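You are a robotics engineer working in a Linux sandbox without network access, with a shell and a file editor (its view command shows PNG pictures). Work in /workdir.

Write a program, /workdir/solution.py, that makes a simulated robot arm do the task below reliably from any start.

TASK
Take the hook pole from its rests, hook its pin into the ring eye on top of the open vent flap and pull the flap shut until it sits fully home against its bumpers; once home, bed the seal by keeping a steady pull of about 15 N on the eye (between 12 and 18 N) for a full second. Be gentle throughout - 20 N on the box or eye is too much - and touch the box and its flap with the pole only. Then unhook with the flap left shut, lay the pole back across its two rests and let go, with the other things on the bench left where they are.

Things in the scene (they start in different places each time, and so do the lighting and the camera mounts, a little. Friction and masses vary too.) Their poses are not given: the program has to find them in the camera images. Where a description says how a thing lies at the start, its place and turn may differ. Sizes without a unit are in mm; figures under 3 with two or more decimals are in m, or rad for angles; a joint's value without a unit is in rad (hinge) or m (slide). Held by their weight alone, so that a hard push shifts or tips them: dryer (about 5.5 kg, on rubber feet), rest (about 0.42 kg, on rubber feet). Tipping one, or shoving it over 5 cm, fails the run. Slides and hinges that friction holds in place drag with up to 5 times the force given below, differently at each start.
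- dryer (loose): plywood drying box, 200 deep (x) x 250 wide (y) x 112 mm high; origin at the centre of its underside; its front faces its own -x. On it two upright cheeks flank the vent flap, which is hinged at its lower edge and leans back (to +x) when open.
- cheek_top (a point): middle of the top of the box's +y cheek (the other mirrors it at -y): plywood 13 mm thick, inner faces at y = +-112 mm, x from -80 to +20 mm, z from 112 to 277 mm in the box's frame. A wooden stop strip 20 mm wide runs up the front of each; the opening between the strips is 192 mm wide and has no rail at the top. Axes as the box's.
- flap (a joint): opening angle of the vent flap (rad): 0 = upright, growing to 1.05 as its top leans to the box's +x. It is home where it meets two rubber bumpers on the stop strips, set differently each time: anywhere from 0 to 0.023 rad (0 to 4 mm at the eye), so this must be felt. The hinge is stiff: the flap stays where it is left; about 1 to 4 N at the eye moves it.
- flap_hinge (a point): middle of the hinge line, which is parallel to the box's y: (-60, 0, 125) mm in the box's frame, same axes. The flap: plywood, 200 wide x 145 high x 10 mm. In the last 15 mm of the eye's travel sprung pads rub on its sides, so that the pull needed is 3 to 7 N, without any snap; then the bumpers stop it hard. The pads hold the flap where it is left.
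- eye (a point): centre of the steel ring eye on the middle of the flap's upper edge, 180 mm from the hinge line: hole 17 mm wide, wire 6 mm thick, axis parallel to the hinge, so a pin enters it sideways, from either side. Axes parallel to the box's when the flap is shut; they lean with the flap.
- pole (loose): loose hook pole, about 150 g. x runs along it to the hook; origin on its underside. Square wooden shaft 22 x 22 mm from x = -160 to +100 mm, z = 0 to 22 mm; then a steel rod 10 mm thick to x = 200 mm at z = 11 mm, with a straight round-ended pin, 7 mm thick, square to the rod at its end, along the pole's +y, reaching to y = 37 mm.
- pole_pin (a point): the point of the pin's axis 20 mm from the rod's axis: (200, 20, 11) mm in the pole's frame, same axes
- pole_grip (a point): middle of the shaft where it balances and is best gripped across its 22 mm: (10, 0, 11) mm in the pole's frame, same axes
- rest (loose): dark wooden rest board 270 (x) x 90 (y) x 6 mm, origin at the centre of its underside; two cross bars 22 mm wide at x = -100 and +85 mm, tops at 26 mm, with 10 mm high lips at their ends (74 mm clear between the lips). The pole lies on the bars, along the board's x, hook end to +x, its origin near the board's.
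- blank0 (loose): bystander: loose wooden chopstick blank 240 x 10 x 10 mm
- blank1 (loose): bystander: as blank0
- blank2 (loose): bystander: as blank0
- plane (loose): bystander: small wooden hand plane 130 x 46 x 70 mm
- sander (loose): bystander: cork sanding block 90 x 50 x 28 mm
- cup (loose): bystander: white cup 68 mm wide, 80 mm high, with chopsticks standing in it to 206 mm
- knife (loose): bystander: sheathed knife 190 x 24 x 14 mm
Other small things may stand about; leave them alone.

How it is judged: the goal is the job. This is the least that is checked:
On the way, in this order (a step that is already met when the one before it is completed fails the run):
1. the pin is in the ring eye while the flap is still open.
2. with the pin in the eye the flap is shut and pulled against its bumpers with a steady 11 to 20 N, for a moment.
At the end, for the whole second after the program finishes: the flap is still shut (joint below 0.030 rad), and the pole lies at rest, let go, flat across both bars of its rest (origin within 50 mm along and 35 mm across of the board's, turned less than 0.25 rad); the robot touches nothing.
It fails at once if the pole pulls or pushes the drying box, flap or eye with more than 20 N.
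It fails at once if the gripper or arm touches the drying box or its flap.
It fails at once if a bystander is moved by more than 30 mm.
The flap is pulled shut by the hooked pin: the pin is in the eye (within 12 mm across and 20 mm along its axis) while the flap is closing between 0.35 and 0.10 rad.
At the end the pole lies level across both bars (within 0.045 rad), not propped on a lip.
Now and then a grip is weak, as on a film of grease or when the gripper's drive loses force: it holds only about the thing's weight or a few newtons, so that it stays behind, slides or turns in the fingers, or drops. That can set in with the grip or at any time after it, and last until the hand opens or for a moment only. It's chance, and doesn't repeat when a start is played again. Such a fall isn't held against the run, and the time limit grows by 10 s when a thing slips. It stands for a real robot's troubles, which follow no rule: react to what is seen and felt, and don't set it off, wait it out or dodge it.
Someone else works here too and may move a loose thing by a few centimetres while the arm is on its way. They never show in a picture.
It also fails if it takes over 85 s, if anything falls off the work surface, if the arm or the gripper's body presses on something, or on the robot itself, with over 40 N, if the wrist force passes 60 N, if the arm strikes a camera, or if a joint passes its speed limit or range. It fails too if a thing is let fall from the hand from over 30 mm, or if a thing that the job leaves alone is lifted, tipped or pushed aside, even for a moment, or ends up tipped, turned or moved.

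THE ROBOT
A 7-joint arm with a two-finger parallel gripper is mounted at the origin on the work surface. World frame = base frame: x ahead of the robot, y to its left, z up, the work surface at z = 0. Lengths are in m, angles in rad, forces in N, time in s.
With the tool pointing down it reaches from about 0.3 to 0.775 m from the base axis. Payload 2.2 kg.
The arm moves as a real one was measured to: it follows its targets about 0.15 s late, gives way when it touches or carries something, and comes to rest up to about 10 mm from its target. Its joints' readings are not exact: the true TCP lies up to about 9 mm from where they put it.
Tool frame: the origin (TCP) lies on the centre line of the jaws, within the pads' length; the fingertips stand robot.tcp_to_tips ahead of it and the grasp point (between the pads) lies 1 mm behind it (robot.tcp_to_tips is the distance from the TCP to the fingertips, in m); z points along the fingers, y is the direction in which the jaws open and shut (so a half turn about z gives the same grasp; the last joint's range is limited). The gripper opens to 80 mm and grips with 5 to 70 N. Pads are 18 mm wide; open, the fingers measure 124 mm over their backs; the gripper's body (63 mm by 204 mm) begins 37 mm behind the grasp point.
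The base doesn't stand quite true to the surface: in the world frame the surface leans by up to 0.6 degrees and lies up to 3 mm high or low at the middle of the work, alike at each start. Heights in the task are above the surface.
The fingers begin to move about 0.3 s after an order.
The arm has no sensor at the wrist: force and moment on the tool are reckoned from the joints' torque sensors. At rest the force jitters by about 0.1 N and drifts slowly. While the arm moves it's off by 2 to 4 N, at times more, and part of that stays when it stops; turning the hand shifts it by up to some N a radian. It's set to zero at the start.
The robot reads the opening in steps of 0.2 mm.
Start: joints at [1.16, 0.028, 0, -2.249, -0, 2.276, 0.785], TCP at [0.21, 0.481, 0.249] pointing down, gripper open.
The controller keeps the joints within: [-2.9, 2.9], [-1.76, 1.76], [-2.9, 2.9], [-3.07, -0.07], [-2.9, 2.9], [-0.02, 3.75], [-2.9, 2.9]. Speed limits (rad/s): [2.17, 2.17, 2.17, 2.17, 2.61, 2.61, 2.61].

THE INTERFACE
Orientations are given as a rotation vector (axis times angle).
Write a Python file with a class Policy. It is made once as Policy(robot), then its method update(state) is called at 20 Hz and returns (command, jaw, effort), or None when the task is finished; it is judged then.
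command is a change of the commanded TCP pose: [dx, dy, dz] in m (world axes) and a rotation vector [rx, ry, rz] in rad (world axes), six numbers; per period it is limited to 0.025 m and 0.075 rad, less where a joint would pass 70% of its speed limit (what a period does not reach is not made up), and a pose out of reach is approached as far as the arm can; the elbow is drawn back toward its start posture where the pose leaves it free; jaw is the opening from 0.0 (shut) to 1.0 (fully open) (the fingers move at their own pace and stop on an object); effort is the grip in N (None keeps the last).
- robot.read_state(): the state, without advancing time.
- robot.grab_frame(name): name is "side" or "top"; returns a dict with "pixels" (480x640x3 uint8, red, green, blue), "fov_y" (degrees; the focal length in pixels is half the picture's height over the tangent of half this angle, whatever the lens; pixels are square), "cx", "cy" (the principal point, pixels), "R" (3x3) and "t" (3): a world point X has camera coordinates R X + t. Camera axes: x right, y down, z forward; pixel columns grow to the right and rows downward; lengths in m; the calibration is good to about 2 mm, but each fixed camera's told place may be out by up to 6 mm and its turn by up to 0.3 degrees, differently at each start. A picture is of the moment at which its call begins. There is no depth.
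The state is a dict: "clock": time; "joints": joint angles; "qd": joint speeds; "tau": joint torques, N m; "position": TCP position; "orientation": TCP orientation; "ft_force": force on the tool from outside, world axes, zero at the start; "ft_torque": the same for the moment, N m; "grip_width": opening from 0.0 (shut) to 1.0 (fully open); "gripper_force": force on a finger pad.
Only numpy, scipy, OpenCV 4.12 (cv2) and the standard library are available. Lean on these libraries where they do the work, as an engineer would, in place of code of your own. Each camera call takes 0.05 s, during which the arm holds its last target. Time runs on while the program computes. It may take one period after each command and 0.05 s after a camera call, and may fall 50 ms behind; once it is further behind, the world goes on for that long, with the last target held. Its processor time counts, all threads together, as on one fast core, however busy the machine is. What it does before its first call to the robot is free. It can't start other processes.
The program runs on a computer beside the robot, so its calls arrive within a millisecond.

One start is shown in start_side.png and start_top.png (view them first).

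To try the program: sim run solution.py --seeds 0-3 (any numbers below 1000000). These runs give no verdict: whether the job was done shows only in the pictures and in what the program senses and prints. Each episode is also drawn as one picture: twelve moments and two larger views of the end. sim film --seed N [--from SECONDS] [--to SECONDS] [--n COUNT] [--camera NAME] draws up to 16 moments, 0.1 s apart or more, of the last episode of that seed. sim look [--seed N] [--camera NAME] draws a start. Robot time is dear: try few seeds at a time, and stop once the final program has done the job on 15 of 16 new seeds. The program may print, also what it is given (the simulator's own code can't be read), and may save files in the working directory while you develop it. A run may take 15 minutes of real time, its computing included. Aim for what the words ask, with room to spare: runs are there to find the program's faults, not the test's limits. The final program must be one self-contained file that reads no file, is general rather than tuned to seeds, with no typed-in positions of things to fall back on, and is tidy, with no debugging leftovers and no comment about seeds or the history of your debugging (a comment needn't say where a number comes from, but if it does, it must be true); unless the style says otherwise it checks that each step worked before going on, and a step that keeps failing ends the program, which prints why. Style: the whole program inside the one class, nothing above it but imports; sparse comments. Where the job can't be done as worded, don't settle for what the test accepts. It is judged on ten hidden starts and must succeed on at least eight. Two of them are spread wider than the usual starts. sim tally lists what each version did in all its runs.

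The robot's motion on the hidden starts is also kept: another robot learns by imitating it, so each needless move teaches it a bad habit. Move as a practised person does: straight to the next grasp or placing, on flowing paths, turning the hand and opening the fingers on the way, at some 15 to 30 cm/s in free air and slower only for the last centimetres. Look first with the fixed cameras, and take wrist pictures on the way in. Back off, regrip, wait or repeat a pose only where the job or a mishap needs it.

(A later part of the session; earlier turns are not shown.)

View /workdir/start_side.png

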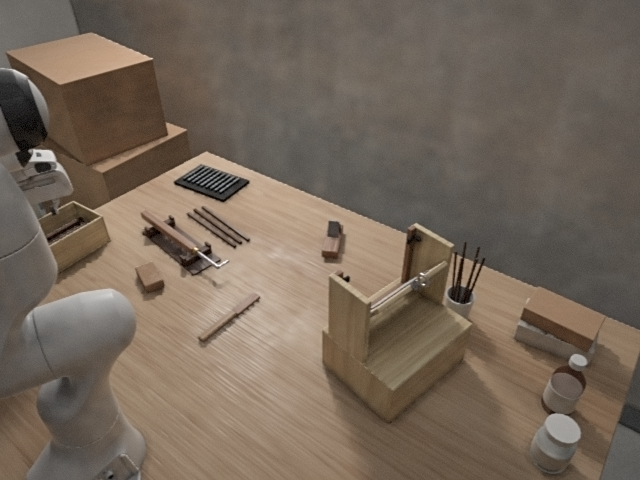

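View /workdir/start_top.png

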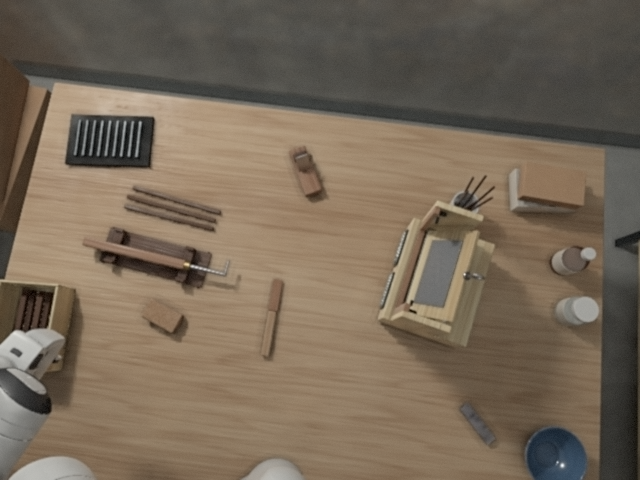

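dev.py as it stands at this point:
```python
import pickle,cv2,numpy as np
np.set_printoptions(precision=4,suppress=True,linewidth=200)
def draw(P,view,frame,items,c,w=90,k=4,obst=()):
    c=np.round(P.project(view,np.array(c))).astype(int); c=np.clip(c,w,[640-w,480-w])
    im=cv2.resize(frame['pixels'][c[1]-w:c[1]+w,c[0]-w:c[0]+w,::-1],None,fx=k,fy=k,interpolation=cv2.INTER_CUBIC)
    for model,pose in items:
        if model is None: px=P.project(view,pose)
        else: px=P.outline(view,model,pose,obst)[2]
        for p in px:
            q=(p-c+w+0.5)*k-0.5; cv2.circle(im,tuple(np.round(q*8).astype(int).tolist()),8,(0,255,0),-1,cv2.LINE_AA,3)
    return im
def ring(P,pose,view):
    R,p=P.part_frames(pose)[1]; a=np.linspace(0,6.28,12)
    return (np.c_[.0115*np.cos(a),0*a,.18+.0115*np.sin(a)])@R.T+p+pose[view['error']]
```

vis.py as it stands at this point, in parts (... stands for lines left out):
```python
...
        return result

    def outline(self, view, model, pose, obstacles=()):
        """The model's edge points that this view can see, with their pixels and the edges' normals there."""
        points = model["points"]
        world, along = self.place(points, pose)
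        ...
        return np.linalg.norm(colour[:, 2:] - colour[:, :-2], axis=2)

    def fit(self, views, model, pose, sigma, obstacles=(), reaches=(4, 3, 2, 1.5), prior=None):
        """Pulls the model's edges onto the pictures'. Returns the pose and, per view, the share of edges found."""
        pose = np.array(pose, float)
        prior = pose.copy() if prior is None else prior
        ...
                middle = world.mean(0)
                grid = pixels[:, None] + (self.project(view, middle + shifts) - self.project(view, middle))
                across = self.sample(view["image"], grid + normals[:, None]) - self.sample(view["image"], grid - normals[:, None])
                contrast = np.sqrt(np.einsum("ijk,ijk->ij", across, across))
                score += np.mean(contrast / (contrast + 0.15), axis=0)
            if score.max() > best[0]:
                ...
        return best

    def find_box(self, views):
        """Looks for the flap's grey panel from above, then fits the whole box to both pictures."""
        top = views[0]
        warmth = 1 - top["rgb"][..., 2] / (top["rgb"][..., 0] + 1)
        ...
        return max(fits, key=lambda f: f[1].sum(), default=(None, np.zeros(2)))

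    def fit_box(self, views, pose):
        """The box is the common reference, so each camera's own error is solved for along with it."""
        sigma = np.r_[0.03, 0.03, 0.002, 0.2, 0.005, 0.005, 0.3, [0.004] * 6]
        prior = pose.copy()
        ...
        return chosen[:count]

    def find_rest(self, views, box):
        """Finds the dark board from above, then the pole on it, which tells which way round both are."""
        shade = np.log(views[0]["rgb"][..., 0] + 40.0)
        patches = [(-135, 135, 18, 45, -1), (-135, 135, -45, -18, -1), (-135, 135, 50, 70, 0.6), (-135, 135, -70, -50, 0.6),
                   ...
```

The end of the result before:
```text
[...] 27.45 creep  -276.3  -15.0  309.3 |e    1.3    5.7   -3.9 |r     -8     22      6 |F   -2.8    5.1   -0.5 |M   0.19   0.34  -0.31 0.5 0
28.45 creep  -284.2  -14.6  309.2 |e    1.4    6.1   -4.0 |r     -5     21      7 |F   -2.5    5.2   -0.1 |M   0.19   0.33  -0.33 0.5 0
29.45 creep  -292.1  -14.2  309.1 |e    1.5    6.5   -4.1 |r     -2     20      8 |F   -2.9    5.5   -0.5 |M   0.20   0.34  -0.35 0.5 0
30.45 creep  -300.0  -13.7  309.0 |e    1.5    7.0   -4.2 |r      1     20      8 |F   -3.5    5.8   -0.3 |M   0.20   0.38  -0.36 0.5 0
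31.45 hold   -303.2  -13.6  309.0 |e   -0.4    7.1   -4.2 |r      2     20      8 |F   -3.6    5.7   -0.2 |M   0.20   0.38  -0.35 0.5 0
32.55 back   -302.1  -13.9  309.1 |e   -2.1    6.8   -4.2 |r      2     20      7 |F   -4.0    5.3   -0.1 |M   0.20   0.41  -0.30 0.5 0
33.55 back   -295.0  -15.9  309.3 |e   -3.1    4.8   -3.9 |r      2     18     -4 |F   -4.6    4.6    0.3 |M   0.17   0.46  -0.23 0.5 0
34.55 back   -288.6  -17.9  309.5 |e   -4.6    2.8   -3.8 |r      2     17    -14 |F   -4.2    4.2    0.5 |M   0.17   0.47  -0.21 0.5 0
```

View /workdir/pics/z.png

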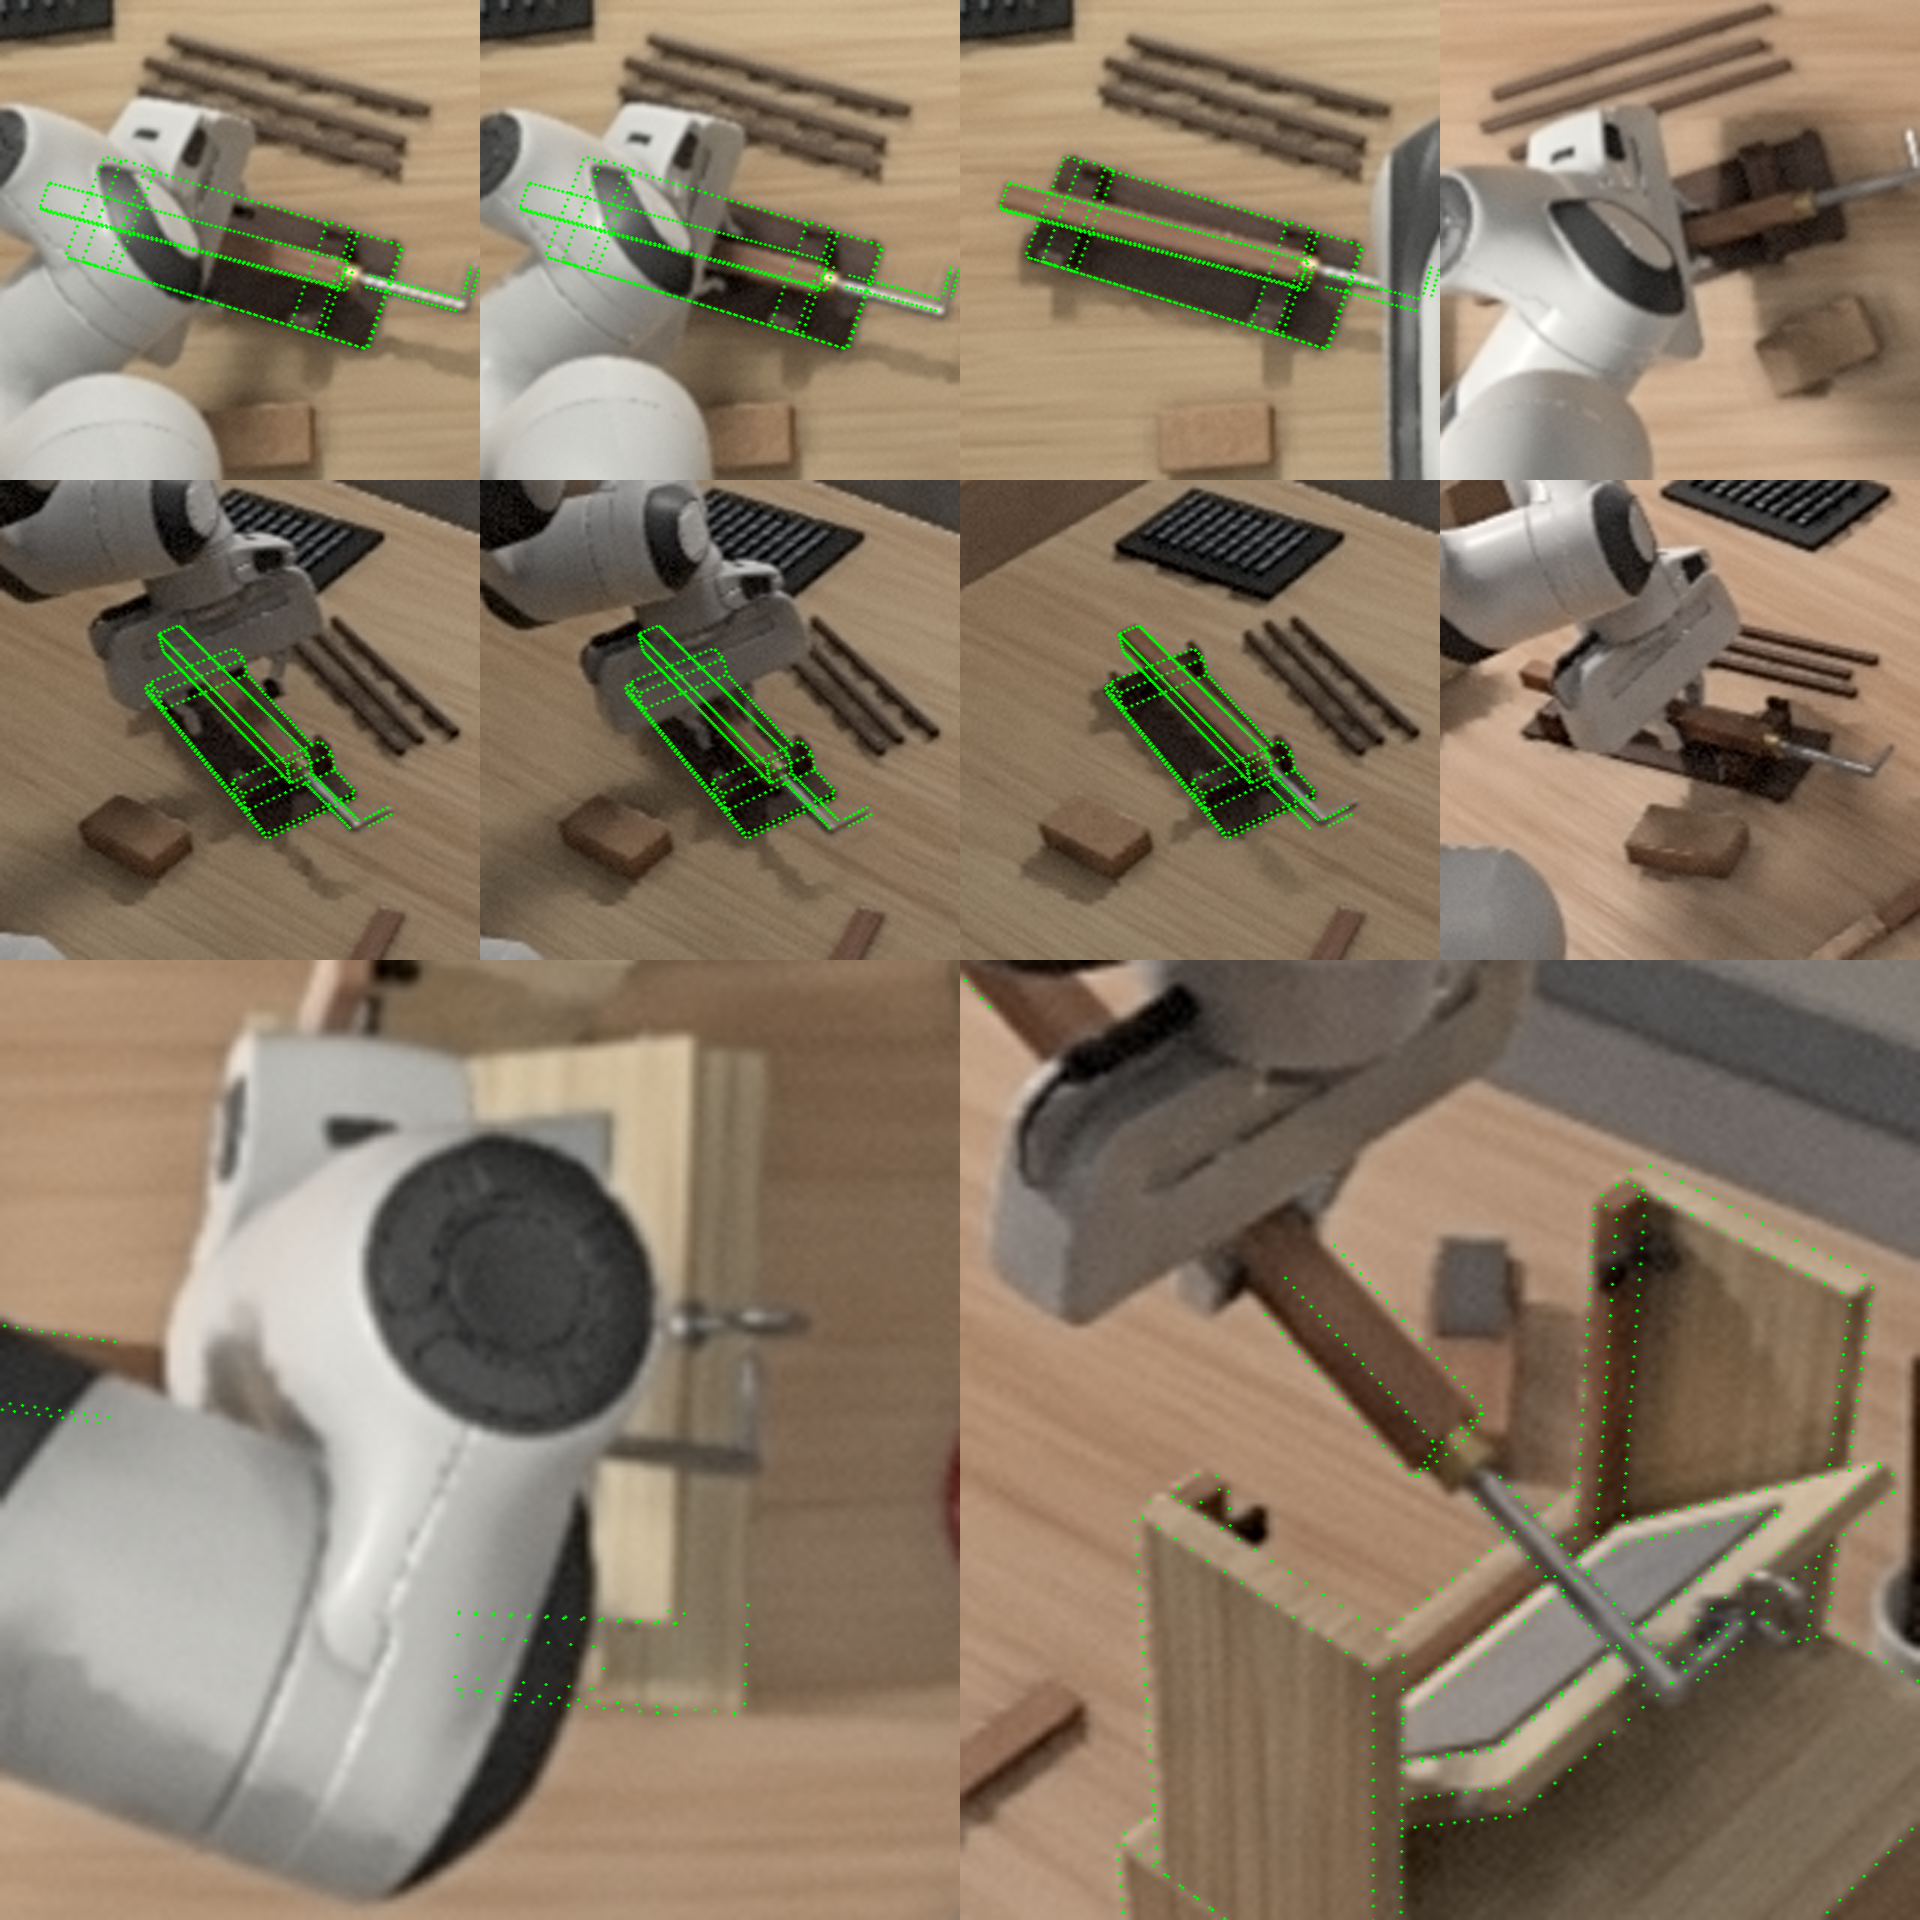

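```bash
cd /workdir; cat > solution.py <<'E'
import itertools
from collections import deque

import cv2
import numpy as np
from scipy.interpolate import BPoly
from scipy.spatial.transform import Rotation


class Policy:
    """Shuts the drying box's flap with the hook pole.

    Box, rest and pole are found by fitting their edges to both cameras' pictures. The held pole is measured
    in the same pictures as the box, so the cameras' and the arm's errors drop out of the hooking.
    A pose is [x, y, z, yaw, pitch, roll, flap angle, top camera's error (3), side camera's error (3)].
    The pole's frame has its origin at the point of balance; `hold` is its pose relative to an ideal grip.
    """

    CAMERAS = ("top", "side")
    UP = np.array([0.0, 0.0, 1.0])
    HINGE = np.array([-0.060, 0.0, 0.125])
    EYE_RADIUS = 0.180
    EYE_PLAY = 0.005
    PIN = np.array([0.190, 0.020, 0.0])
    POLE_ON_REST = np.array([0.010, 0.0, 0.037])
    BESIDE_EYE = -0.032
    LEAN = 0.38  # the hand leans away from the hook, so that the top camera sees it
    JAW_OPEN = 0.75
    GRIP_FORCE = 70.0
    SEAL_FORCE = 15.0
    ARM_LAG = 0.15
    # Per joint: a, d, alpha (modified Denavit-Hartenberg), and a box round its link in mm.
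    ARM = ((0, 0.333, 0, (-60, 60, -130, 60, -190, 60)),
           (0, 0, -np.pi / 2, (-60, 60, -195, 60, -60, 130)),
           (0, 0.316, np.pi / 2, (-60, 140, -60, 110, -125, 60)),
           (0.0825, 0, np.pi / 2, (-140, 60, -60, 125, -60, 110)),
           (-0.0825, 0.384, -np.pi / 2, (-55, 55, -55, 125, -265, 50)),
           (0, 0, np.pi / 2, (-50, 132, -52, 82, -46, 56)),
           (0.088, 0, np.pi / 2, (-45, 70, -45, 70, 50, 107)))
    HAND = ((-32, 32, -104, 104, -108, -35), (-13, 13, -38, -11, -40, 10), (-13, 13, 11, 38, -40, 10))

    class Mishap(Exception):
        """Something that another try may put right."""

    class GiveUp(Exception):
        """Something that it cannot."""

    def __init__(self, robot):
        self.build_models()
        self.robot = robot
        self.state = robot.read_state()
        self.ideal_grip = self.frame(self.turn(0, -self.LEAN) @ np.diag([-1, 1, -1]), -0.001 * self.UP)
        self.goal = self.hand()
        self.target = self.hand()
        self.trim = np.zeros(6)
        self.steered = np.zeros(3)
        self.trimming = True
        self.goals = deque([(self.state["clock"], self.goal)], maxlen=12)
        self.forces = deque([np.zeros(3)], maxlen=5)
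        self.dt = 0.05
        self.jaw = 1.0
        self.box = self.rest = self.pole = self.hold = None
        self.holding = self.hooked = self.sealed = self.needs_regrip = False
        self.script = self.job()

    def update(self, state):
        self.dt = min(max(state["clock"] - self.state["clock"], 0.05), 0.1)
        self.state = state
        self.forces.append(np.array(state["ft_force"]))
        try:
            next(self.script)
        except StopIteration:
            return None
        except self.GiveUp as reason:
            print("Stopping:", reason)
            return None
        return self.servo(), self.jaw, self.GRIP_FORCE

    # ---------------------------------------------------------------- the job

    def job(self):
        yield from self.survey()
        for _ in range(8):
            try:
                if self.holding and self.needs_regrip:
                    yield from self.unhook()
                    yield from self.lay_down()
                if not self.holding:
                    yield from self.pick_up()
                if not self.sealed:
                    yield from self.hook()
                    yield from self.pull_home()
                yield from self.unhook()
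                yield from self.lay_down()
                yield from self.withdraw()
                print("Done: flap shut, seal bedded, pole back on its rest.")
                return
            except self.Mishap as reason:
                print(f"{self.state['clock']:.1f} s: {reason}")
                self.trimming = True
        raise self.GiveUp("too many mishaps")

    def survey(self):
        for _ in range(3):
            views = [self.grab(name) for name in self.CAMERAS]
            self.box, seen = self.find_box(views)
            if seen.mean() > 0.42:
                self.box_seen = seen.mean()
                seen, self.rest, self.pole = self.find_rest(views)
                if seen > 0.48:
                    return
            yield
        raise self.GiveUp("cannot find the box, the rest and the pole in the pictures")

    def pick_up(self):
        def grasp():
            return self.pose_frame(self.pole) @ self.ideal_grip

        def route():
            end = grasp()[:3, 3]
            rise = min(np.linalg.norm(end[:2] - start[:2]), 0.12)
            return [end + 1.3 * rise * self.UP, end + 0.6 * rise * self.UP, end], grasp()

        def watch():
            for progress in (0.3, 0.6):
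                while self.progress < progress:
                    yield
                yield from self.track_lying_pole()

        self.jaw, self.steered = self.JAW_OPEN, np.zeros(3)
        if self.pole is None:
            yield from self.recover_pole()
        start = self.goal[:3, 3]
        yield from self.travel(route, chore=watch(), until=self.touchdown(5.0, lambda: grasp()[2, 3] + 0.04))
        if self.hand()[2, 3] - grasp()[2, 3] > 0.010 and self.progress < 1:
            yield from self.shift(0.05 * self.UP)
            yield from self.track_lying_pole()
            raise self.Mishap("the fingers landed on something")
        self.jaw = 0.0
        yield from self.wait(1.5, lambda: self.state["gripper_force"] > 0.8 * self.GRIP_FORCE)
        if not 0.018 < self.opening() < 0.028:
            self.pole = None
            raise self.Mishap("the fingers missed the shaft")
        self.hold = np.zeros(13)
        self.hold[[0, 2]] = self.apply(np.linalg.inv(self.grip_frame(self.hand())), self.pole[:3])[[0, 2]]
        self.holding, self.needs_regrip = True, False

    def hook(self):
        def beside():
            return self.hand_at_eye(self.BESIDE_EYE)

        def watch():
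            for progress in (0.3, 0.62):
                while self.progress < progress:
                    yield
                yield from self.track_at_box()

        if self.hooked:
            yield from self.unhook()
        start = self.goal[:3, 3]
        self.steered = self.apply(np.linalg.inv(self.ideal_grip), self.PIN)
        if np.linalg.norm(start - beside()[:3, 3]) > 0.05:
            yield from self.travel(lambda: (self.arch(start, beside()[:3, 3])[1:], beside()), chore=watch())
        for _ in range(4):
            yield from self.travel(lambda: ([beside()[:3, 3]], beside()), chore=self.track_at_box(), least=0.3)
            miss = self.pin_from_eye()
            if np.hypot(miss[0], miss[2]) < 0.003:
                break
        self.force_zero = np.mean(self.forces, axis=0)
        self.hooked = True
        inside = self.hand_at_eye(0.003)
        yield from self.travel(lambda: ([inside[:3, 3]], inside), speed=0.035, until=lambda: np.linalg.norm(self.load()) > 6.0)
        if self.progress == 1:
            yield from self.wait(0.4, lambda: self.pin_from_eye()[1] > -0.003)
        if self.pin_from_eye()[1] < -0.008:
            raise self.Mishap("the pin did not enter the eye")

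    def pull_home(self):
        """Draws the eye along its arc, giving way across the pole, then holds the sealing pull."""
        def watch():
            while True:
                yield from self.wait(0.35)
                if self.flap_by_pin() > 0.15 or self.flap_by_pin() < -0.04:
                    views = yield from self.look()
                    yield from self.track_hold(views)
                    self.box[6] = self.fit_flap(views, max(self.flap_by_pin(), 0.0))
                    if abs(self.box[6] - self.flap_by_pin()) > 0.09:
                        raise self.Mishap("the flap is not following the pin")
                    if abs(self.hold[0] - first_hold[0]) > 0.015:
                        self.needs_regrip = True
                        raise self.Mishap("the pole is sliding through the fingers")

        axes = self.pose_frame(self.box)[:3, :3]
        opened, first_hold, chore = self.box[6], self.hold.copy(), watch()
        pitch = first_pitch = self.hooking_pitch()
        speed, deadline, steady = 0.0, self.state["clock"] + 16.0, deque()
        self.trimming = False
        try:
            while True:
                angle, load, now = self.flap_by_pin(), self.load(), self.state["clock"]
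                self.box[6] = max(angle, 0.0)
                pull = np.linalg.norm(load) * np.sign(load[0])
                left = angle * self.EYE_RADIUS
                wanted = np.interp(left, (0.010, 0.040), (0.0024, 0.008)) * (self.SEAL_FORCE - pull)
                speed = min(wanted, np.interp(left, (0.005, 0.040), (0.018, 0.065)), speed + 0.12 * self.dt)
                across = load @ self.turn(0, pitch)[:, 2]
                depth = self.pin_from_eye()[1] - 0.002
                velocity = self.turn(0, max(angle, 0.0)) @ [-speed, -1.5 * self.beyond(depth, 0.003), 0.004 * self.beyond(across, 1.0)]
                tilt = np.clip(first_pitch * np.clip((angle - 0.08) / max(opened - 0.08, 0.1), 0, 1) - pitch, -0.3 * self.dt, 0)
                pitch += tilt
                spin = Rotation.from_rotvec(tilt * axes[:, 1]).as_matrix()
                pin = self.apply(self.held_pole(self.goal), self.PIN)
                self.goal = self.frame(spin, pin - spin @ pin + axes @ velocity * self.dt) @ self.goal
                if abs(pull - self.SEAL_FORCE) > 1.5:
                    steady.clear()
                steady.append((now, left))
                while abs(steady[0][1] - left) > 0.001:
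                    steady.popleft()
                if now - steady[0][0] > 1.4:
                    break
                if now > deadline or angle < -0.15:
                    raise self.Mishap("the pull did not settle")
                next(chore)
                yield from self.tick()
            if angle > 0.07:
                raise self.Mishap("the flap sticks short of home")
            self.sealed = True
        finally:
            self.trimming = True

    def unhook(self):
        if not self.hooked:
            return
        axes = self.pose_frame(self.box)[:3, :3]
        taut, load = self.hand(), self.load()
        slack = self.EYE_PLAY * min(np.linalg.norm(load) / 4.0, 1.0) * axes @ load / (np.linalg.norm(load) + 1e-9)
        self.trimming = False
        for _ in range(25):
            if self.load() @ load < 5.0 * np.linalg.norm(load):
                break
            self.goal = self.frame(np.eye(3), axes @ self.load() * 0.003 * self.dt) @ self.goal
            yield from self.tick()
        self.rebase(self.frame(taut[:3, :3], taut[:3, 3] + slack))
        self.trimming = True
        yield from self.wait(0.6, lambda: np.linalg.norm(self.apply(self.hand(), self.steered) - self.apply(self.goal, self.steered)) < 0.003)
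        yield from self.shift(axes[:, 1] * (self.BESIDE_EYE - 0.004 - self.pin_from_eye()[1]), speed=0.05)
        yield from self.wait(0.5, lambda: self.pin_from_eye()[1] < -0.026)
        if self.pin_from_eye()[1] > -0.024:
            raise self.Mishap("the pin is caught in the eye")
        self.hooked = False

    def lay_down(self):
        def laid():
            rest = self.pose_frame(self.rest)
            return self.hand_for(self.frame(rest[:3, :3], self.apply(rest, self.POLE_ON_REST)))

        def route():
            return self.arch(laid()[:3, 3] + 0.008 * self.UP, start)[-2::-1], laid()

        def watch():
            for progress in (0.2, 0.62):
                while self.progress < progress:
                    yield
                views = yield from self.look()
                yield from self.track_hold(views)
                self.track_rest(views)
                if self.sealed and progress > 0.5:
                    yield
                    self.box[6] = self.fit_flap(views, self.box[6])
                    self.sealed = self.box[6] < 0.06

        start, self.steered = self.goal[:3, 3], np.zeros(3)
        self.needs_regrip = True
        touched = self.touchdown(3.0, lambda: laid()[2, 3] + 0.025)
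        yield from self.travel(route, chore=watch(), until=touched)
        if self.progress == 1:
            yield from self.shift(-0.022 * self.UP, speed=0.02, until=touched)
        if self.hand()[2, 3] - laid()[2, 3] > 0.015:
            yield from self.shift(0.06 * self.UP)
            raise self.Mishap("the pole came down on something other than the bars")
        self.rebase(self.hand())
        self.pole = self.pose_of(self.held_pole(self.hand()), self.rest)
        self.holding, self.jaw = False, self.JAW_OPEN
        yield from self.wait(1.2, lambda: self.opening() > 0.04)

    def withdraw(self):
        yield from self.shift(0.09 * self.UP, speed=0.12)
        yield from self.track_lying_pole()
        on_rest = np.linalg.inv(self.pose_frame(self.rest)) @ self.pose_frame(self.pole)
        along, across, height = on_rest[:3, 3] - self.POLE_ON_REST
        if abs(along) > 0.035 or abs(across) > 0.022 or abs(height) > 0.007 or on_rest[0, 0] < np.cos(0.15):
            raise self.Mishap("the pole does not lie properly on its rest")
        if not self.sealed:
            raise self.Mishap("the flap has come open again")

    def recover_pole(self):
        raise self.GiveUp("lost")
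        yield

    # ---------------------------------------------------------------- geometry

    @staticmethod
    def turn(yaw, pitch=0.0, roll=0.0):
        return Rotation.from_euler("ZYX", [yaw, pitch, roll]).as_matrix()

    @staticmethod
    def frame(rot, origin):
        result = np.eye(4)
        result[:3, :3], result[:3, 3] = rot, origin
        return result

    @staticmethod
    def apply(frame, points):
        return points @ frame[:3, :3].T + frame[:3, 3]

    @staticmethod
    def beyond(value, band):
        return value - np.clip(value, -band, band)

    @staticmethod
    def offset(start, end):
        """Shift and rotation vector from one frame to another."""
        return np.r_[end[:3, 3] - start[:3, 3], Rotation.from_matrix(end[:3, :3] @ start[:3, :3].T).as_rotvec()]

    def moved(self, frame, offset):
        return self.frame(Rotation.from_rotvec(offset[3:]).as_matrix() @ frame[:3, :3], frame[:3, 3] + offset[:3])

    def pose_frame(self, pose):
        return self.frame(self.turn(*pose[3:6]), pose[:3])

    @staticmethod
    def pose_of(frame, errors_from):
        return np.r_[frame[:3, 3], Rotation.from_matrix(frame[:3, :3]).as_euler("ZYX"), 0, errors_from[7:]]

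    def hand(self, state=None):
        state = state or self.state
        return self.frame(Rotation.from_rotvec(state["orientation"]).as_matrix(), state["position"])

    def opening(self):
        return 0.080 * self.state["grip_width"]

    def grip_frame(self, hand):
        return hand @ np.linalg.inv(self.ideal_grip)

    def held_pole(self, hand):
        return self.grip_frame(hand) @ self.pose_frame(self.hold)

    def hand_for(self, pole):
        return pole @ np.linalg.inv(self.pose_frame(self.hold)) @ self.ideal_grip

    def eye(self):
        return self.HINGE + self.EYE_RADIUS * np.array([np.sin(self.box[6]), 0, np.cos(self.box[6])])

    def hooking_pitch(self):
        """Steep enough to keep the hand above the cheeks and the pull near the eye's way."""
        return np.interp(self.box[6], (0.0, 0.55, 0.8, 1.05), (0.0, 0.25, 0.34, 0.5))

    def hand_at_eye(self, depth):
        rot = self.turn(0, self.hooking_pitch())
        return self.hand_for(self.pose_frame(self.box) @ self.frame(rot, self.eye() + [0, depth, 0] - rot @ self.PIN))

    def pin_from_eye(self):
        return self.apply(np.linalg.inv(self.pose_frame(self.box)) @ self.held_pole(self.hand()), self.PIN) - self.eye()

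    def flap_by_pin(self):
        x, _, z = self.pin_from_eye() + self.eye() - self.HINGE
        return np.arctan2(x, z) + self.EYE_PLAY / self.EYE_RADIUS

    def load(self):
        """Force on the pole in the box's axes."""
        return (self.forces[-1] - self.force_zero) @ self.turn(*self.box[3:6])

    def arch(self, low, high):
        """Control points for the hand between the bench and the eye: straight up, then in over the box's front."""
        reach = min(np.linalg.norm(high[:2] - low[:2]) / 0.08, 1.0)
        level = max(high[2], low[2]) + 0.06 * reach
        above = np.r_[low[:2], level]
        return [low, low + 0.6 * (above - low), above, np.r_[high[:2], level] - 0.07 * reach * self.turn(self.box[3])[:, 0], high]

    # ---------------------------------------------------------------- motion

    def servo(self):
        """The step towards the goal, with the arm's standing error at the steered point trimmed out."""
        now = self.state["clock"]
        self.goals.append((now, self.goal))
        if self.trimming:
            times = [t for t, _ in self.goals]
            points = np.transpose([self.apply(goal, self.steered) for _, goal in self.goals])
            due, earlier = np.transpose([np.interp([now - self.ARM_LAG, now - self.ARM_LAG - 0.1], times, p) for p in points])
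            speed = max(np.linalg.norm(due - earlier) / 0.1, np.linalg.norm(points[:, -1] - due) / self.ARM_LAG)
            gain = 3.0 * self.dt / (1 + (speed / 0.08) ** 2)
            error = np.r_[due - self.apply(self.hand(), self.steered), self.beyond(self.offset(self.hand(), self.goals[-4:][0][1] if False else self.goals[max(len(self.goals) - 4, 0)][1])[3:], 0.03)]
            self.trim = np.clip(self.trim + gain * error, -np.repeat([0.025, 0.1], 3), np.repeat([0.025, 0.1], 3))
        step = self.offset(self.target, self.moved(self.goal, self.trim))
        step /= max(1.0, np.linalg.norm(step[:3]) / 0.020, np.linalg.norm(step[3:]) / 0.055)
        self.target = self.moved(self.target, step)
        return step

    def rebase(self, goal):
        """Takes a new goal without moving the arm's target."""
        self.goal, self.trim = goal, self.offset(goal, self.target)
        self.goals.clear()

    def tick(self):
        yield
        if self.holding and self.opening() < 0.012:
            self.holding, self.hooked, self.pole = False, False, None
            raise self.Mishap("the pole has slipped out of the hand")
        if self.holding and not self.needs_regrip and self.state["gripper_force"] < 0.3 * self.GRIP_FORCE:
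            self.needs_regrip = True
            raise self.Mishap("the grip has gone weak")

    def wait(self, seconds, until=lambda: False):
        end = self.state["clock"] + seconds
        while self.state["clock"] < end and not until():
            yield from self.tick()

    def travel(self, route, speed=0.22, chore=None, until=lambda: False, least=0.4):
        """Glides along the Bezier curve through route()'s points into its frame's orientation.

        The route is asked for anew in each period, because the chore that runs meanwhile may change it.
        """
        def along(*shares):
            points, end = route()
            curve = BPoly(np.array([start[:3, 3], *points])[:, None], [0, 1])(np.linspace(0, 1, 60))
            run = np.r_[0, np.cumsum(np.linalg.norm(np.diff(curve, axis=0), axis=1) + 1e-9)]
            spin = self.offset(start, end)[3:]
            turned = np.sin(np.pi / 2 * np.clip((np.array(shares) - 0.08) / 0.8, 0, 1)) ** 2
            frames = [self.moved(start, np.r_[[np.interp(s * run[-1], run, c) for c in curve.T] - start[:3, 3], t * spin])
                      for s, t in zip(shares, turned)]
            return frames, max(run[-1] / speed, np.linalg.norm(spin) / 0.45, min(np.sqrt(run[-1] / 0.08), 2.0), least)

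        start, phase, self.progress = self.goal, 0.0, 0.0
        while phase < 1 or chore is not None or np.linalg.norm(gap[:3]) > 0.001:
            if chore is not None and next(chore, "finished") == "finished":
                chore = None
            (here,), duration = along(self.progress)
            gap = self.offset(here, self.goal)
            phase = min(phase + self.dt / duration / (1 + (np.linalg.norm(gap[:3]) / 0.015) ** 2), 1.0)
            self.progress = phase * phase * (3 - 2 * phase)
            self.goal = self.moved(along(self.progress)[0][0], gap * np.exp(-self.dt / 0.15))
            yield from self.tick()
            if until():
                self.progress = min(self.progress, 0.999)
                return

    def shift(self, vector, speed=0.1, until=lambda: False):
        end = self.moved(self.goal, np.r_[vector, 0, 0, 0])
        yield from self.travel(lambda: ([end[:3, 3]], end), speed, until=until)

    def touchdown(self, force, below):
        """A test for an upward push, measured against the reading just above the given height."""
        free = deque([self.forces[-1][2]], maxlen=4)

        def touched():
            if self.state["position"][2] > below():
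                free.append(self.forces[-1][2])
            return self.forces[-1][2] - np.mean(free) > force
        return touched

    # ---------------------------------------------------------------- keeping track of things

    def look(self):
        views = []
        for name in self.CAMERAS:
            views.append(self.grab(name))
            yield
        return views

    def track_lying_pole(self):
        views = yield from self.look()
        self.track_rest(views)
        yield
        pole, seen = self.fit_lying_pole(self.beside_box(views), self.pole, 0.048, 0.24)
        if seen.mean() > 0.35:
            self.pole = pole

    def track_rest(self, views):
        rest, seen = self.fit_rest(self.beside_box(views), self.rest, 0.048, 0.24)
        if seen.mean() > 0.35:
            self.rest = rest

    def track_at_box(self):
        views = yield from self.look()
        sigma = np.r_[0.01, 0.01, 0, 0.05, 0, 0, 0.1, np.zeros(6)]
        box, seen = self.fit(views, self.box_model, self.box, sigma)
        if seen.mean() < 0.85 * self.box_seen:
            yield
            guess = self.scan(views, self.box_model, self.box, self.grid(0.06, 0.06, 0, 0.005), self.variants(3, 0.24, 0.04))[1]
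            guess[6] = self.fit_flap(views, guess[6])
            other, other_seen = self.fit(views, self.box_model, guess, sigma, reaches=(5, 3, 2, 1.5))
            if other_seen.mean() > seen.mean() + 0.03:
                box, seen = other, other_seen
        if seen.mean() > 0.35 and np.max(np.abs(box - self.box)[:7] * [1, 1, 1, 0.15, 0, 0, 0.18]) > 0.003:
            self.box = box
        yield
        yield from self.track_hold(views)

    def track_hold(self, views):
        """Measures where the pole lies relative to the hand's reported pose."""
        views = [self.from_grip(view) for view in self.beside_box(views)]
        sigma = np.r_[0.004, 0.004, 0.004, 0.008, 0.015, 0.008, np.zeros(7)]
        guess = self.scan(views, self.pole_model, self.hold, self.grid(0.021, 0.009, 0.009, 0.003))[1]
        prior = np.r_[guess[:3], 0, self.hold[4], 0, np.zeros(7)]
        hold, seen = self.fit(views, self.pole_model, guess, sigma, reaches=(3, 2, 1.5), prior=prior)
        yield
        if seen.mean() < 0.45:
            guess = self.scan(views, self.pole_model, self.hold, self.grid(0.08, 0.003, 0.012, 0.003), self.variants(4, 0.9, 0.03))[1]
            other, other_seen = self.fit(views, self.pole_model, guess, sigma, reaches=(3, 2, 1.5))
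            if other_seen.mean() > seen.mean() + 0.08:
                hold, seen = other, other_seen
        if seen.mean() > 0.33:
            self.hold = hold

    def fit_flap(self, views, angle):
        pose = np.r_[self.box[:6], angle, self.box[7:]]
        pose = self.scan(views, self.flap_model, pose, np.zeros((1, 3)), self.variants(6, 0.16, 0.02))[1]
        return self.fit(views, self.flap_model, pose, 0.05 * (np.arange(13) == 6), reaches=(2, 1.5))[0][6]

    def beside_box(self, views):
        return [dict(view, solids=view["solids"] + self.solids(self.box_model, self.box)) for view in views]

    def from_grip(self, view):
        """The same picture as taken by a camera placed in the frame of the ideal grip."""
        grip = self.grip_frame(view["hand"])
        back = np.linalg.inv(grip)
        camera = view["camera"] @ self.frame(np.eye(3), self.box[view["error"]]) @ grip
        return dict(view, camera=camera, lens=np.linalg.inv(camera)[:3, 3], solids=[(back @ f, s) for f, s in view["solids"]])

    # ---------------------------------------------------------------- finding things

    def find_box(self, views):
        """Looks for the flap's grey panel from above, then fits the whole box to both pictures."""
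        top = views[0]
        warmth = 1 - top["rgb"][..., 2] / (top["rgb"][..., 0] + 1)
        guesses = []
        for share in (0.35, 0.55):
            grey = (warmth < share * np.median(warmth[warmth > 0.2])).astype(np.uint8)
            for contour in cv2.findContours(cv2.morphologyEx(grey, cv2.MORPH_OPEN, np.ones((5, 5))), cv2.RETR_LIST, cv2.CHAIN_APPROX_SIMPLE)[0]:
                flat = self.on_plane(top, contour[:, 0], 0.175)[:, :2].astype(np.float32)
                centre, size, angle = cv2.minAreaRect(flat)
                if (0.10 < max(size) < 0.20 and 0.02 < min(size) < 0.11 and cv2.contourArea(flat) > 0.65 * np.prod(size)
                        and all(np.linalg.norm(np.subtract(centre, c)) > 0.01 for c, _ in guesses)):
                    guesses.append((centre, np.radians(angle) + (np.pi / 2 if size[0] > size[1] else 0)))
        variants = [a + b for a in self.variants(3, 0.06, 0.06) for b in self.variants(6, 0.26, 0.13)]
        trials = [self.scan(views, self.box_model, np.r_[centre, 0, yaw + flip, 0, 0, 0.76, np.zeros(6)], self.grid(0.024, 0.02, 0, 0.004), variants)
                  for (centre, yaw), flip in itertools.product(guesses, (0, np.pi))]
        fits = [self.fit_box(views, pose) for _, pose in sorted(trials, key=lambda t: -t[0])[:2]]
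        return max(fits, key=lambda f: f[1].sum(), default=(None, np.zeros(2)))

    def fit_box(self, views, pose):
        """The box is the common reference, so each camera's own error is solved for along with it."""
        sigma = np.r_[0.03, 0.03, 0.002, 0.2, 0.005, 0.005, 0.3, [0.004] * 6]
        prior = pose.copy()
        pose, _ = self.fit(views, self.box_model, pose, sigma, reaches=(6, 4, 3))
        for view in views:
            pose[view["error"]] += self.scan([view], self.box_model, pose, self.grid(0.014, 0.014, 0, 0.002))[1][:3] - pose[:3]
        fits = [self.fit(views, self.box_model, pose + v, sigma, reaches=(3, 2, 1.5, 1.5), prior=prior) for v in self.variants(6, 0.06, 0.06)]
        return max(fits, key=lambda f: f[1].sum())

    def find_rest(self, views):
        """Finds the dark board from above, then the pole on it, which tells which way round both are."""
        views = self.beside_box(views)
        shade = np.log(views[0]["rgb"][..., 0] + 40.0)
        patches = [(-135, 135, 18, 45, -1), (-135, 135, -45, -18, -1), (-100, 100, -9, 9, 0.8),
                   (-135, 135, 50, 70, 0.6), (-135, 135, -70, -50, 0.6)]
        best = (0.0, None, None)
        for guess, flip in itertools.product(self.match_from_above(views[0], shade, patches, 0.01, range(0, 180, 9), 3), (0, np.pi)):
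            guess[3] += flip
            rest, rest_seen = self.fit_rest(views, guess, 0.012, 0.08)
            pole = self.pose_of(self.pose_frame(rest) @ self.frame(np.eye(3), self.POLE_ON_REST), rest)
            pole, pole_seen = self.fit_lying_pole(views, pole, 0.028, 0.12)
            seen = np.mean([rest_seen, pole_seen])
            if seen > best[0]:
                best = (seen, rest, pole)
        return best

    def fit_rest(self, views, pose, span, swing):
        pose = np.r_[pose[:2], 0, pose[3], 0, 0, 0, self.box[7:]]
        pose = self.scan(views, self.rest_model, pose, self.grid(span, span, 0, 0.004), self.variants(3, swing, 0.04))[1]
        return self.fit(views, self.rest_model, pose, np.r_[0.02, 0.02, 0.002, 0.1, 0, 0, 0, [0.002] * 6])

    def fit_lying_pole(self, views, pose, span, swing):
        pose = self.scan(views, self.pole_model, pose, self.grid(span, span, 0, 0.004), self.variants(3, swing, 0.03))[1]
        return self.fit(views, self.pole_model, pose, np.r_[0.02, 0.02, 0.002, 0.1, 0.005, 0, 0, [0.002] * 6])

    def match_from_above(self, view, feature, patches, height, degrees, count):
        """Best poses for a flat pattern of patches (x0, x1, y0, y1 in mm, weight) in the picture, seen square-on."""
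        cell, half = 0.004, 50
        xs, ys = np.arange(-0.05, 1.05, cell), np.arange(-0.8, 0.85, cell)
        plan = np.stack([*np.meshgrid(xs, ys, indexing="ij"), np.full((len(xs), len(ys)), height)], axis=-1)
        flat = self.sample(feature, self.project(view, plan))
        ticks = np.arange(-half, half + 1) * cell * 1000
        grid = np.stack(np.meshgrid(ticks, ticks, indexing="ij"), axis=-1)
        matches = []
        for yaw in np.radians(degrees):
            x, y = np.moveaxis(grid @ self.turn(yaw)[:2, :2], -1, 0)
            pattern = np.zeros((*x.shape, flat.shape[2]), np.float32)
            for x0, x1, y0, y1, weight in patches:
                inside = (x > x0) & (x < x1) & (y > y0) & (y < y1)
                pattern[inside] += np.float32(weight) / inside.sum()
            _, score, _, (j, i) = cv2.minMaxLoc(cv2.matchTemplate(flat, pattern, cv2.TM_CCORR))
            matches.append((score, np.r_[xs[i + half], ys[j + half], height, yaw, 0, 0, 0, self.box[7:]]))
        chosen = []
        for _, pose in sorted(matches, key=lambda m: -m[0]):
            if all(np.linalg.norm(pose[:2] - c[:2]) > 0.04 or np.cos(pose[3] - c[3]) < 0.9 for c in chosen):
                chosen.append(pose)
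        return chosen[:count]

    # ---------------------------------------------------------------- edge models and their fitting

    def build_models(self):
        body = [(-100, 100, -125, 125, 0, 112), (-80, 20, 112, 125, 112, 277), (-80, 20, -125, -112, 112, 277),
                (-78, -68, 96, 112, 112, 277), (-78, -68, -112, -96, 112, 277)]
        flap = [(-5, 5, -100, 100, 5, 150), (-5.6, -5, -75, 75, 30, 120)]
        self.box_model = self.make_model(body, 0.007, hinged=flap)
        points = self.box_model["points"]
        self.flap_model = dict(self.box_model, points=points[points[:, 7] > 0])
        bars = [(x - 11, x + 11, -45, 45, 6, 26) for x in (-100, 85)]
        self.rest_model = self.make_model([(-135, 135, -45, 45, 0, 6)] + bars, 0.006)
        rods = [((108, 0, 0), (186, 0, 0), 5, 0.003), ((190, 8, 0), (190, 34, 0), 3.5, 0.0015)]
        self.pole_model = self.make_model([(-170, 90, -11, 11, -11, 11)], 0.004, rods=rods)

    @staticmethod
    def limits(block):
        return np.reshape(block, (3, 2)).T / 1000

    def make_model(self, blocks, step, hinged=(), rods=()):
        """Rows of (point, direction, radius, on the flap?) along the edges of blocks and rods given in mm."""
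        solids = [(part, self.limits(block)) for part, group in enumerate((blocks, hinged)) for block in group]
        edges = [(np.divide(a, 1000), np.divide(b, 1000), side * r / 1000, 0, fine) for a, b, r, fine in rods for side in (-1, 1)]
        for part, limits in solids:
            for a, b in itertools.combinations(np.array(list(itertools.product(*limits.T))), 2):
                if np.count_nonzero(a != b) == 1 and np.linalg.norm(b - a) > 0.009:
                    edges.append((a, b, 0.0, part, step))
        rows = []
        for a, b, radius, part, spacing in edges:
            length = np.linalg.norm(b - a)
            count = max(int(length / spacing), 1)
            rows += [[*(a + (b - a) * (k + 0.5) / count), *((b - a) / length), radius, part] for k in range(count)]
        return {"solids": solids, "points": np.array(rows)}

    def part_frames(self, pose):
        body = self.pose_frame(pose)
        return body, body @ self.frame(self.turn(0, pose[6]), self.HINGE)

    def place(self, points, pose):
        body, flap = self.part_frames(pose)
        hinged = points[:, 7:] > 0
        return (np.where(hinged, self.apply(flap, points[:, :3]), self.apply(body, points[:, :3])),
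                np.where(hinged, points[:, 3:6] @ flap[:3, :3].T, points[:, 3:6] @ body[:3, :3].T))

    def solids(self, model, pose):
        frames = self.part_frames(pose)
        return [(frames[part], limits) for part, limits in model["solids"]]

    def robot_solids(self, state):
        solids, link = [(self.hand(state), self.limits(block)) for block in self.HAND], np.eye(4)
        for (a, d, alpha, block), angle in zip(self.ARM, state["joints"]):
            link = link @ self.frame(self.turn(0, 0, alpha), (a, 0, 0)) @ self.frame(self.turn(angle), (0, 0, d))
            solids.append((link, self.limits(block)))
        return solids

    def grab(self, name):
        state = self.robot.read_state()
        shot = self.robot.grab_frame(name)
        camera = self.frame(shot["R"], shot["t"])
        rgb = cv2.GaussianBlur(shot["pixels"].astype(np.float32), (0, 0), 0.6)
        r, g, b = cv2.split(rgb)
        light = cv2.blur(g, (41, 41)) + 12.0
        first = 7 + 3 * self.CAMERAS.index(name)
        return {"camera": camera, "lens": np.linalg.inv(camera)[:3, 3], "centre": np.array([shot["cx"], shot["cy"]]),
                "f": len(rgb) / 2 / np.tan(np.radians(shot["fov_y"]) / 2), "error": slice(first, first + 3),
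                "rgb": rgb, "image": cv2.merge([g / light, 2 * (r - g) / light, 2 * (g - b) / light]),
                "hand": self.hand(state), "solids": self.robot_solids(state)}

    def project(self, view, points):
        local = self.apply(view["camera"], points)
        return view["f"] * local[..., :2] / local[..., 2:] + view["centre"]

    @staticmethod
    def on_plane(view, pixels, height):
        rays = np.c_[(pixels - view["centre"]) / view["f"], np.ones(len(pixels))] @ view["camera"][:3, :3]
        return view["lens"] + rays * (height - view["lens"][2]) / rays[:, 2:]

    @staticmethod
    def sample(image, pixels):
        values = cv2.remap(image, pixels.astype(np.float32), None, cv2.INTER_LINEAR, borderMode=cv2.BORDER_REPLICATE)
        return values.reshape(*pixels.shape[:2], -1)

    @staticmethod
    def hidden(view, points, solids):
        frames, limits = (np.array(column) for column in zip(*solids))
        inverse = frames[:, :3, :3].transpose(0, 2, 1)
        start, ray = inverse @ (points.T - frames[:, :3, 3:]), inverse @ (view["lens"] - points).T + 1e-12
        a, b = (limits[:, 0, :, None] + 2e-4 - start) / ray, (limits[:, 1, :, None] - 2e-4 - start) / ray
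        return np.any(np.maximum(np.minimum(a, b).max(1), 0) < np.maximum(a, b).min(1), axis=0)

    def outline(self, view, model, pose, stride=1):
        """The model's edge points that this view can see, with their pixels and the edges' normals there."""
        points = model["points"][::stride]
        world, along = self.place(points, pose)
        keep = ~self.hidden(view, world, self.solids(model, pose) + view["solids"])
        world = world + pose[view["error"]]
        pixels = self.project(view, world)
        tangents = self.project(view, world + 0.001 * along) - pixels
        lengths = np.linalg.norm(tangents, axis=1, keepdims=True) + 1e-9
        normals = tangents[:, ::-1] * [1, -1] / lengths
        pixels += normals * points[:, 6:7] * view["f"] / self.apply(view["camera"], world)[:, 2:]
        keep &= np.all((pixels > 4) & (pixels < np.array(view["rgb"].shape[1::-1]) - 5), axis=1) & (lengths[:, 0] > 0.15)
        return points[keep], world[keep], pixels[keep], normals[keep]

    def nearest_edges(self, view, pixels, normals, reach):
        """Distance along each normal to the likeliest edge, and how much to trust it."""
        offsets = np.arange(-reach - 1, reach + 1.1, 0.5)
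        grid, tangents = pixels[:, None] + normals[:, None] * offsets[:, None], normals[:, None, ::-1] * [1, -1]
        colour = sum(self.sample(view["image"], grid + k * tangents) for k in (-1.5, 0.0, 1.5)) / 3
        edge, offsets = np.linalg.norm(colour[:, 2:] - colour[:, :-2], axis=2), offsets[2:-2]
        left, mid, right = edge[:, :-2], edge[:, 1:-1], edge[:, 2:]
        merit = (mid >= left) * (mid > right) * mid / (mid + 0.08) * np.exp(-0.5 * (offsets / reach) ** 2)
        pick = np.arange(len(pixels)), merit.argmax(1)
        left, mid, right = left[pick], mid[pick], right[pick]
        gaps = offsets[pick[1]] + np.clip(0.25 * (right - left) / (np.abs(2 * mid - left - right) + 1e-6), -0.5, 0.5)
        return gaps, (merit[pick] > 0) * mid ** 2 / (mid ** 2 + 0.05 ** 2)

    def fit(self, views, model, pose, sigma, reaches=(4, 3, 2, 1.5), prior=None):
        """Pulls the model's edges onto the pictures'. Returns the pose and, per view, the share of edges found."""
        pose = np.array(pose, float)
        prior = pose.copy() if prior is None else prior
        free = np.flatnonzero(sigma)
        for reach in reaches:
            rows, gaps, weights, seen = [], [], [], []
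            for view in views:
                points, world, pixels, normals = self.outline(view, model, pose)
                if len(points) < 15:
                    continue
                gap, weight = self.nearest_edges(view, pixels, normals, reach)
                before = self.project(view, world)
                nudged = pose + 1e-4 * np.eye(len(pose))[free]
                slopes = [np.sum((self.project(view, self.place(points, n)[0] + n[view["error"]]) - before) * normals, axis=1) for n in nudged]
                rows.append(np.transpose(slopes) * sigma[free] / 1e-4)
                gaps.append(gap)
                weights.append(weight)
                seen.append(np.mean(weight * np.exp(-0.5 * gap ** 2)))
            if not rows:
                return pose, np.zeros(1)
            rows, gaps, weights, step = np.vstack(rows), np.concatenate(gaps), np.concatenate(weights), np.zeros(len(free))
            for _ in range(5):
                w = 0.5 * weights / (1 + ((gaps - rows @ step) / (0.3 * reach)) ** 2)
                step = np.linalg.solve(rows.T * w @ rows + np.eye(len(free)), rows.T @ (w * gaps) + (prior - pose)[free] / sigma[free])
            pose[free] += step * sigma[free]
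        return pose, np.array(seen)

    @staticmethod
    def grid(x, y, z, step):
        return np.array(list(itertools.product(*(step * np.arange(-round(s / step), round(s / step) + 1) for s in (x, y, z)))))

    @staticmethod
    def variants(index, span, step):
        return np.outer(np.arange(-span, span + 1e-6, step), np.arange(13) == index)

    def scan(self, views, model, pose, shifts, variants=(0.0,)):
        """Coarse search by the edges' contrast, over variants of a pose and shifts in its own axes."""
        best = (-np.inf, pose)
        for variant in variants:
            trial = pose + variant
            moves, score = shifts @ self.turn(*trial[3:6]).T, np.zeros(len(shifts))
            for view in views:
                _, world, pixels, normals = self.outline(view, model, trial, stride=3)
                if len(world) < 5:
                    continue
                middle = world.mean(0)
                grid = (pixels[:, None] + (self.project(view, middle + moves) - self.project(view, middle))).astype(np.float32)
                normals = normals[:, None].astype(np.float32)
                across = self.sample(view["image"], grid + normals) - self.sample(view["image"], grid - normals)
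                contrast = np.sqrt(np.einsum("ijk,ijk->ij", across, across))
                score += np.mean(contrast / (contrast + 0.15), axis=0)
            if score.max() > best[0]:
                trial[:3] += moves[score.argmax()]
                best = (score.max(), trial)
        return best
E
python3 - <<'E'
s=open('/workdir/solution.py').read()
s=s.replace("""            error = np.r_[due - self.apply(self.hand(), self.steered), self.beyond(self.offset(self.hand(), self.goals[-4:][0][1] if False else self.goals[max(len(self.goals) - 4, 0)][1])[3:], 0.03)]
""","""            askew = self.offset(self.hand(), self.goals[max(len(self.goals) - 4, 0)][1])[3:]
            error = np.r_[due - self.apply(self.hand(), self.steered), self.beyond(askew, 0.03)]
""")
open('/workdir/solution.py','w').write(s)
E
cat > wrap.txt <<'E'


_Base = Policy
class Policy(_Base):
    def __init__(s, robot):
        s.L=[]; s.F=[]; s.E=[]; s.tag=''
        class R:
            def read_state(_): return robot.read_state()
            def grab_frame(_,n):
                st=robot.read_state(); f=robot.grab_frame(n); s.F.append(dict(name=n,shot=f,state=st,tag=s.tag,box=None if s.box is None else s.box.copy(),hold=s.hold,pole=s.pole,rest=s.rest)); return f
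        _Base.__init__(s,R())
    def fit(s,views,model,pose,*a,**k):
        r=_Base.fit(s,views,model,pose,*a,**k)
        s.E.append((s.state['clock'],s.tag,[n for n in('box','flap','rest','pole') if model is getattr(s,n+'_model')][0],r[0].copy(),r[1],len(s.F))); return r
    def update(s,st):
        import time,pickle,traceback
        t=time.process_time()
        try: r=_Base.update(s,st)
        except Exception: print(traceback.format_exc()); r=None
        g=s.script.gi_yieldfrom; s.tag=g.__name__ if g else ''
        s.L.append(dict(st,tag=s.tag,goal=s.goal,target=s.target,cpu=time.process_time()-t,box=None if s.box is None else s.box.copy(),hold=s.hold,pin=s.pin_from_eye() if s.holding else np.zeros(3),zero=getattr(s,'force_zero',np.zeros(3)),trim=s.trim,rest=s.rest,pole=s.pole))
        r=s.inject(r)
        if r is None or (st['clock']>82 and not hasattr(s,'sv')):
            s.sv=1; n='%d'%(abs(s.F[0]['shot']['t'][0])*1e6); pickle.dump(dict(L=s.L,F=s.F,E=s.E),open('/workdir/data/r%s.pkl'%n,'wb')); print('log',n)
        return r
    def inject(s,r): return r
E
cat > run.sh <<'E'
cat solution.py wrap.txt $2 > w.py; sim run w.py --seeds $1 | grep -v -e 'printed:' -e drawn | sed 's/peaks (.*limit)://'
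E
cat > lg.py <<'E'
from dev import *; import sys
from solution import Policy as P
d=pickle.load(open('data/r%s.pkl'%sys.argv[1],'rb')); L=d['L']
f=lambda a,n=1:' '.join('%6.*f'%(n,x) for x in a)
if sys.argv[2]=='e':
    for t,tag,m,p,seen,k in d['E']:
        if t>0: print('%5.2f %-9s %-5s'%(t,tag,m),f(p[:3]*1e3),f(p[3:7],3),f(seen,2),k)
    print('slow',[(round(l['clock'],1),l['tag'],int(l['cpu']*1e3)) for l in L if l['cpu']>.07]); sys.exit()
for l in L[::int(sys.argv[2])]:
    if len(sys.argv)>3 and l['tag'] not in sys.argv[3:]: continue
    Rb=P.turn(l['box'][3])
    print('%5.2f %-7.7s'%(l['clock'],l['tag']),f((l['position']-l['box'][:3])@Rb*1e3,0),'|e',f((l['position']-l['goal'][:3,3])@Rb*1e3),'|pin',f(l['pin']*1e3),'%.3f'%l['box'][6],'|F',f((l['ft_force']-l['zero'])@Rb),'%.1f %.0f'%(l['grip_width']*80,l['gripper_force']))
E
bash run.sh 0-1
```

```text
seed 0: stopped at 2.95 s: the arm or the gripper's body pressed on something with over 40 N (gripper body/arm wrist3 on pole_c0) (2.95 s, 0.99 s of it while the program computed)
   {'wrist_N': 49.9, 'joint_speed': 0.48}
seed 1: ran (41.48 s, 0.92 s of it while the program computed)
   {'wrist_N': 34.11, 'joint_speed': 0.6}
    9.2 s: the flap is not following the pin
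    20.7 s: the pull did not settle
    25.2 s: the pin did not enter the eye
    28.3 s: the pin did not enter the eye
    31.3 s: the pin did not enter the eye
    34.3 s: the pin did not enter the eye
    37.3 s: the pin did not enter the eye
    40.1 s: the pin did not enter the eye
    Stopping: too many mishaps
    log 28913
2 run
```

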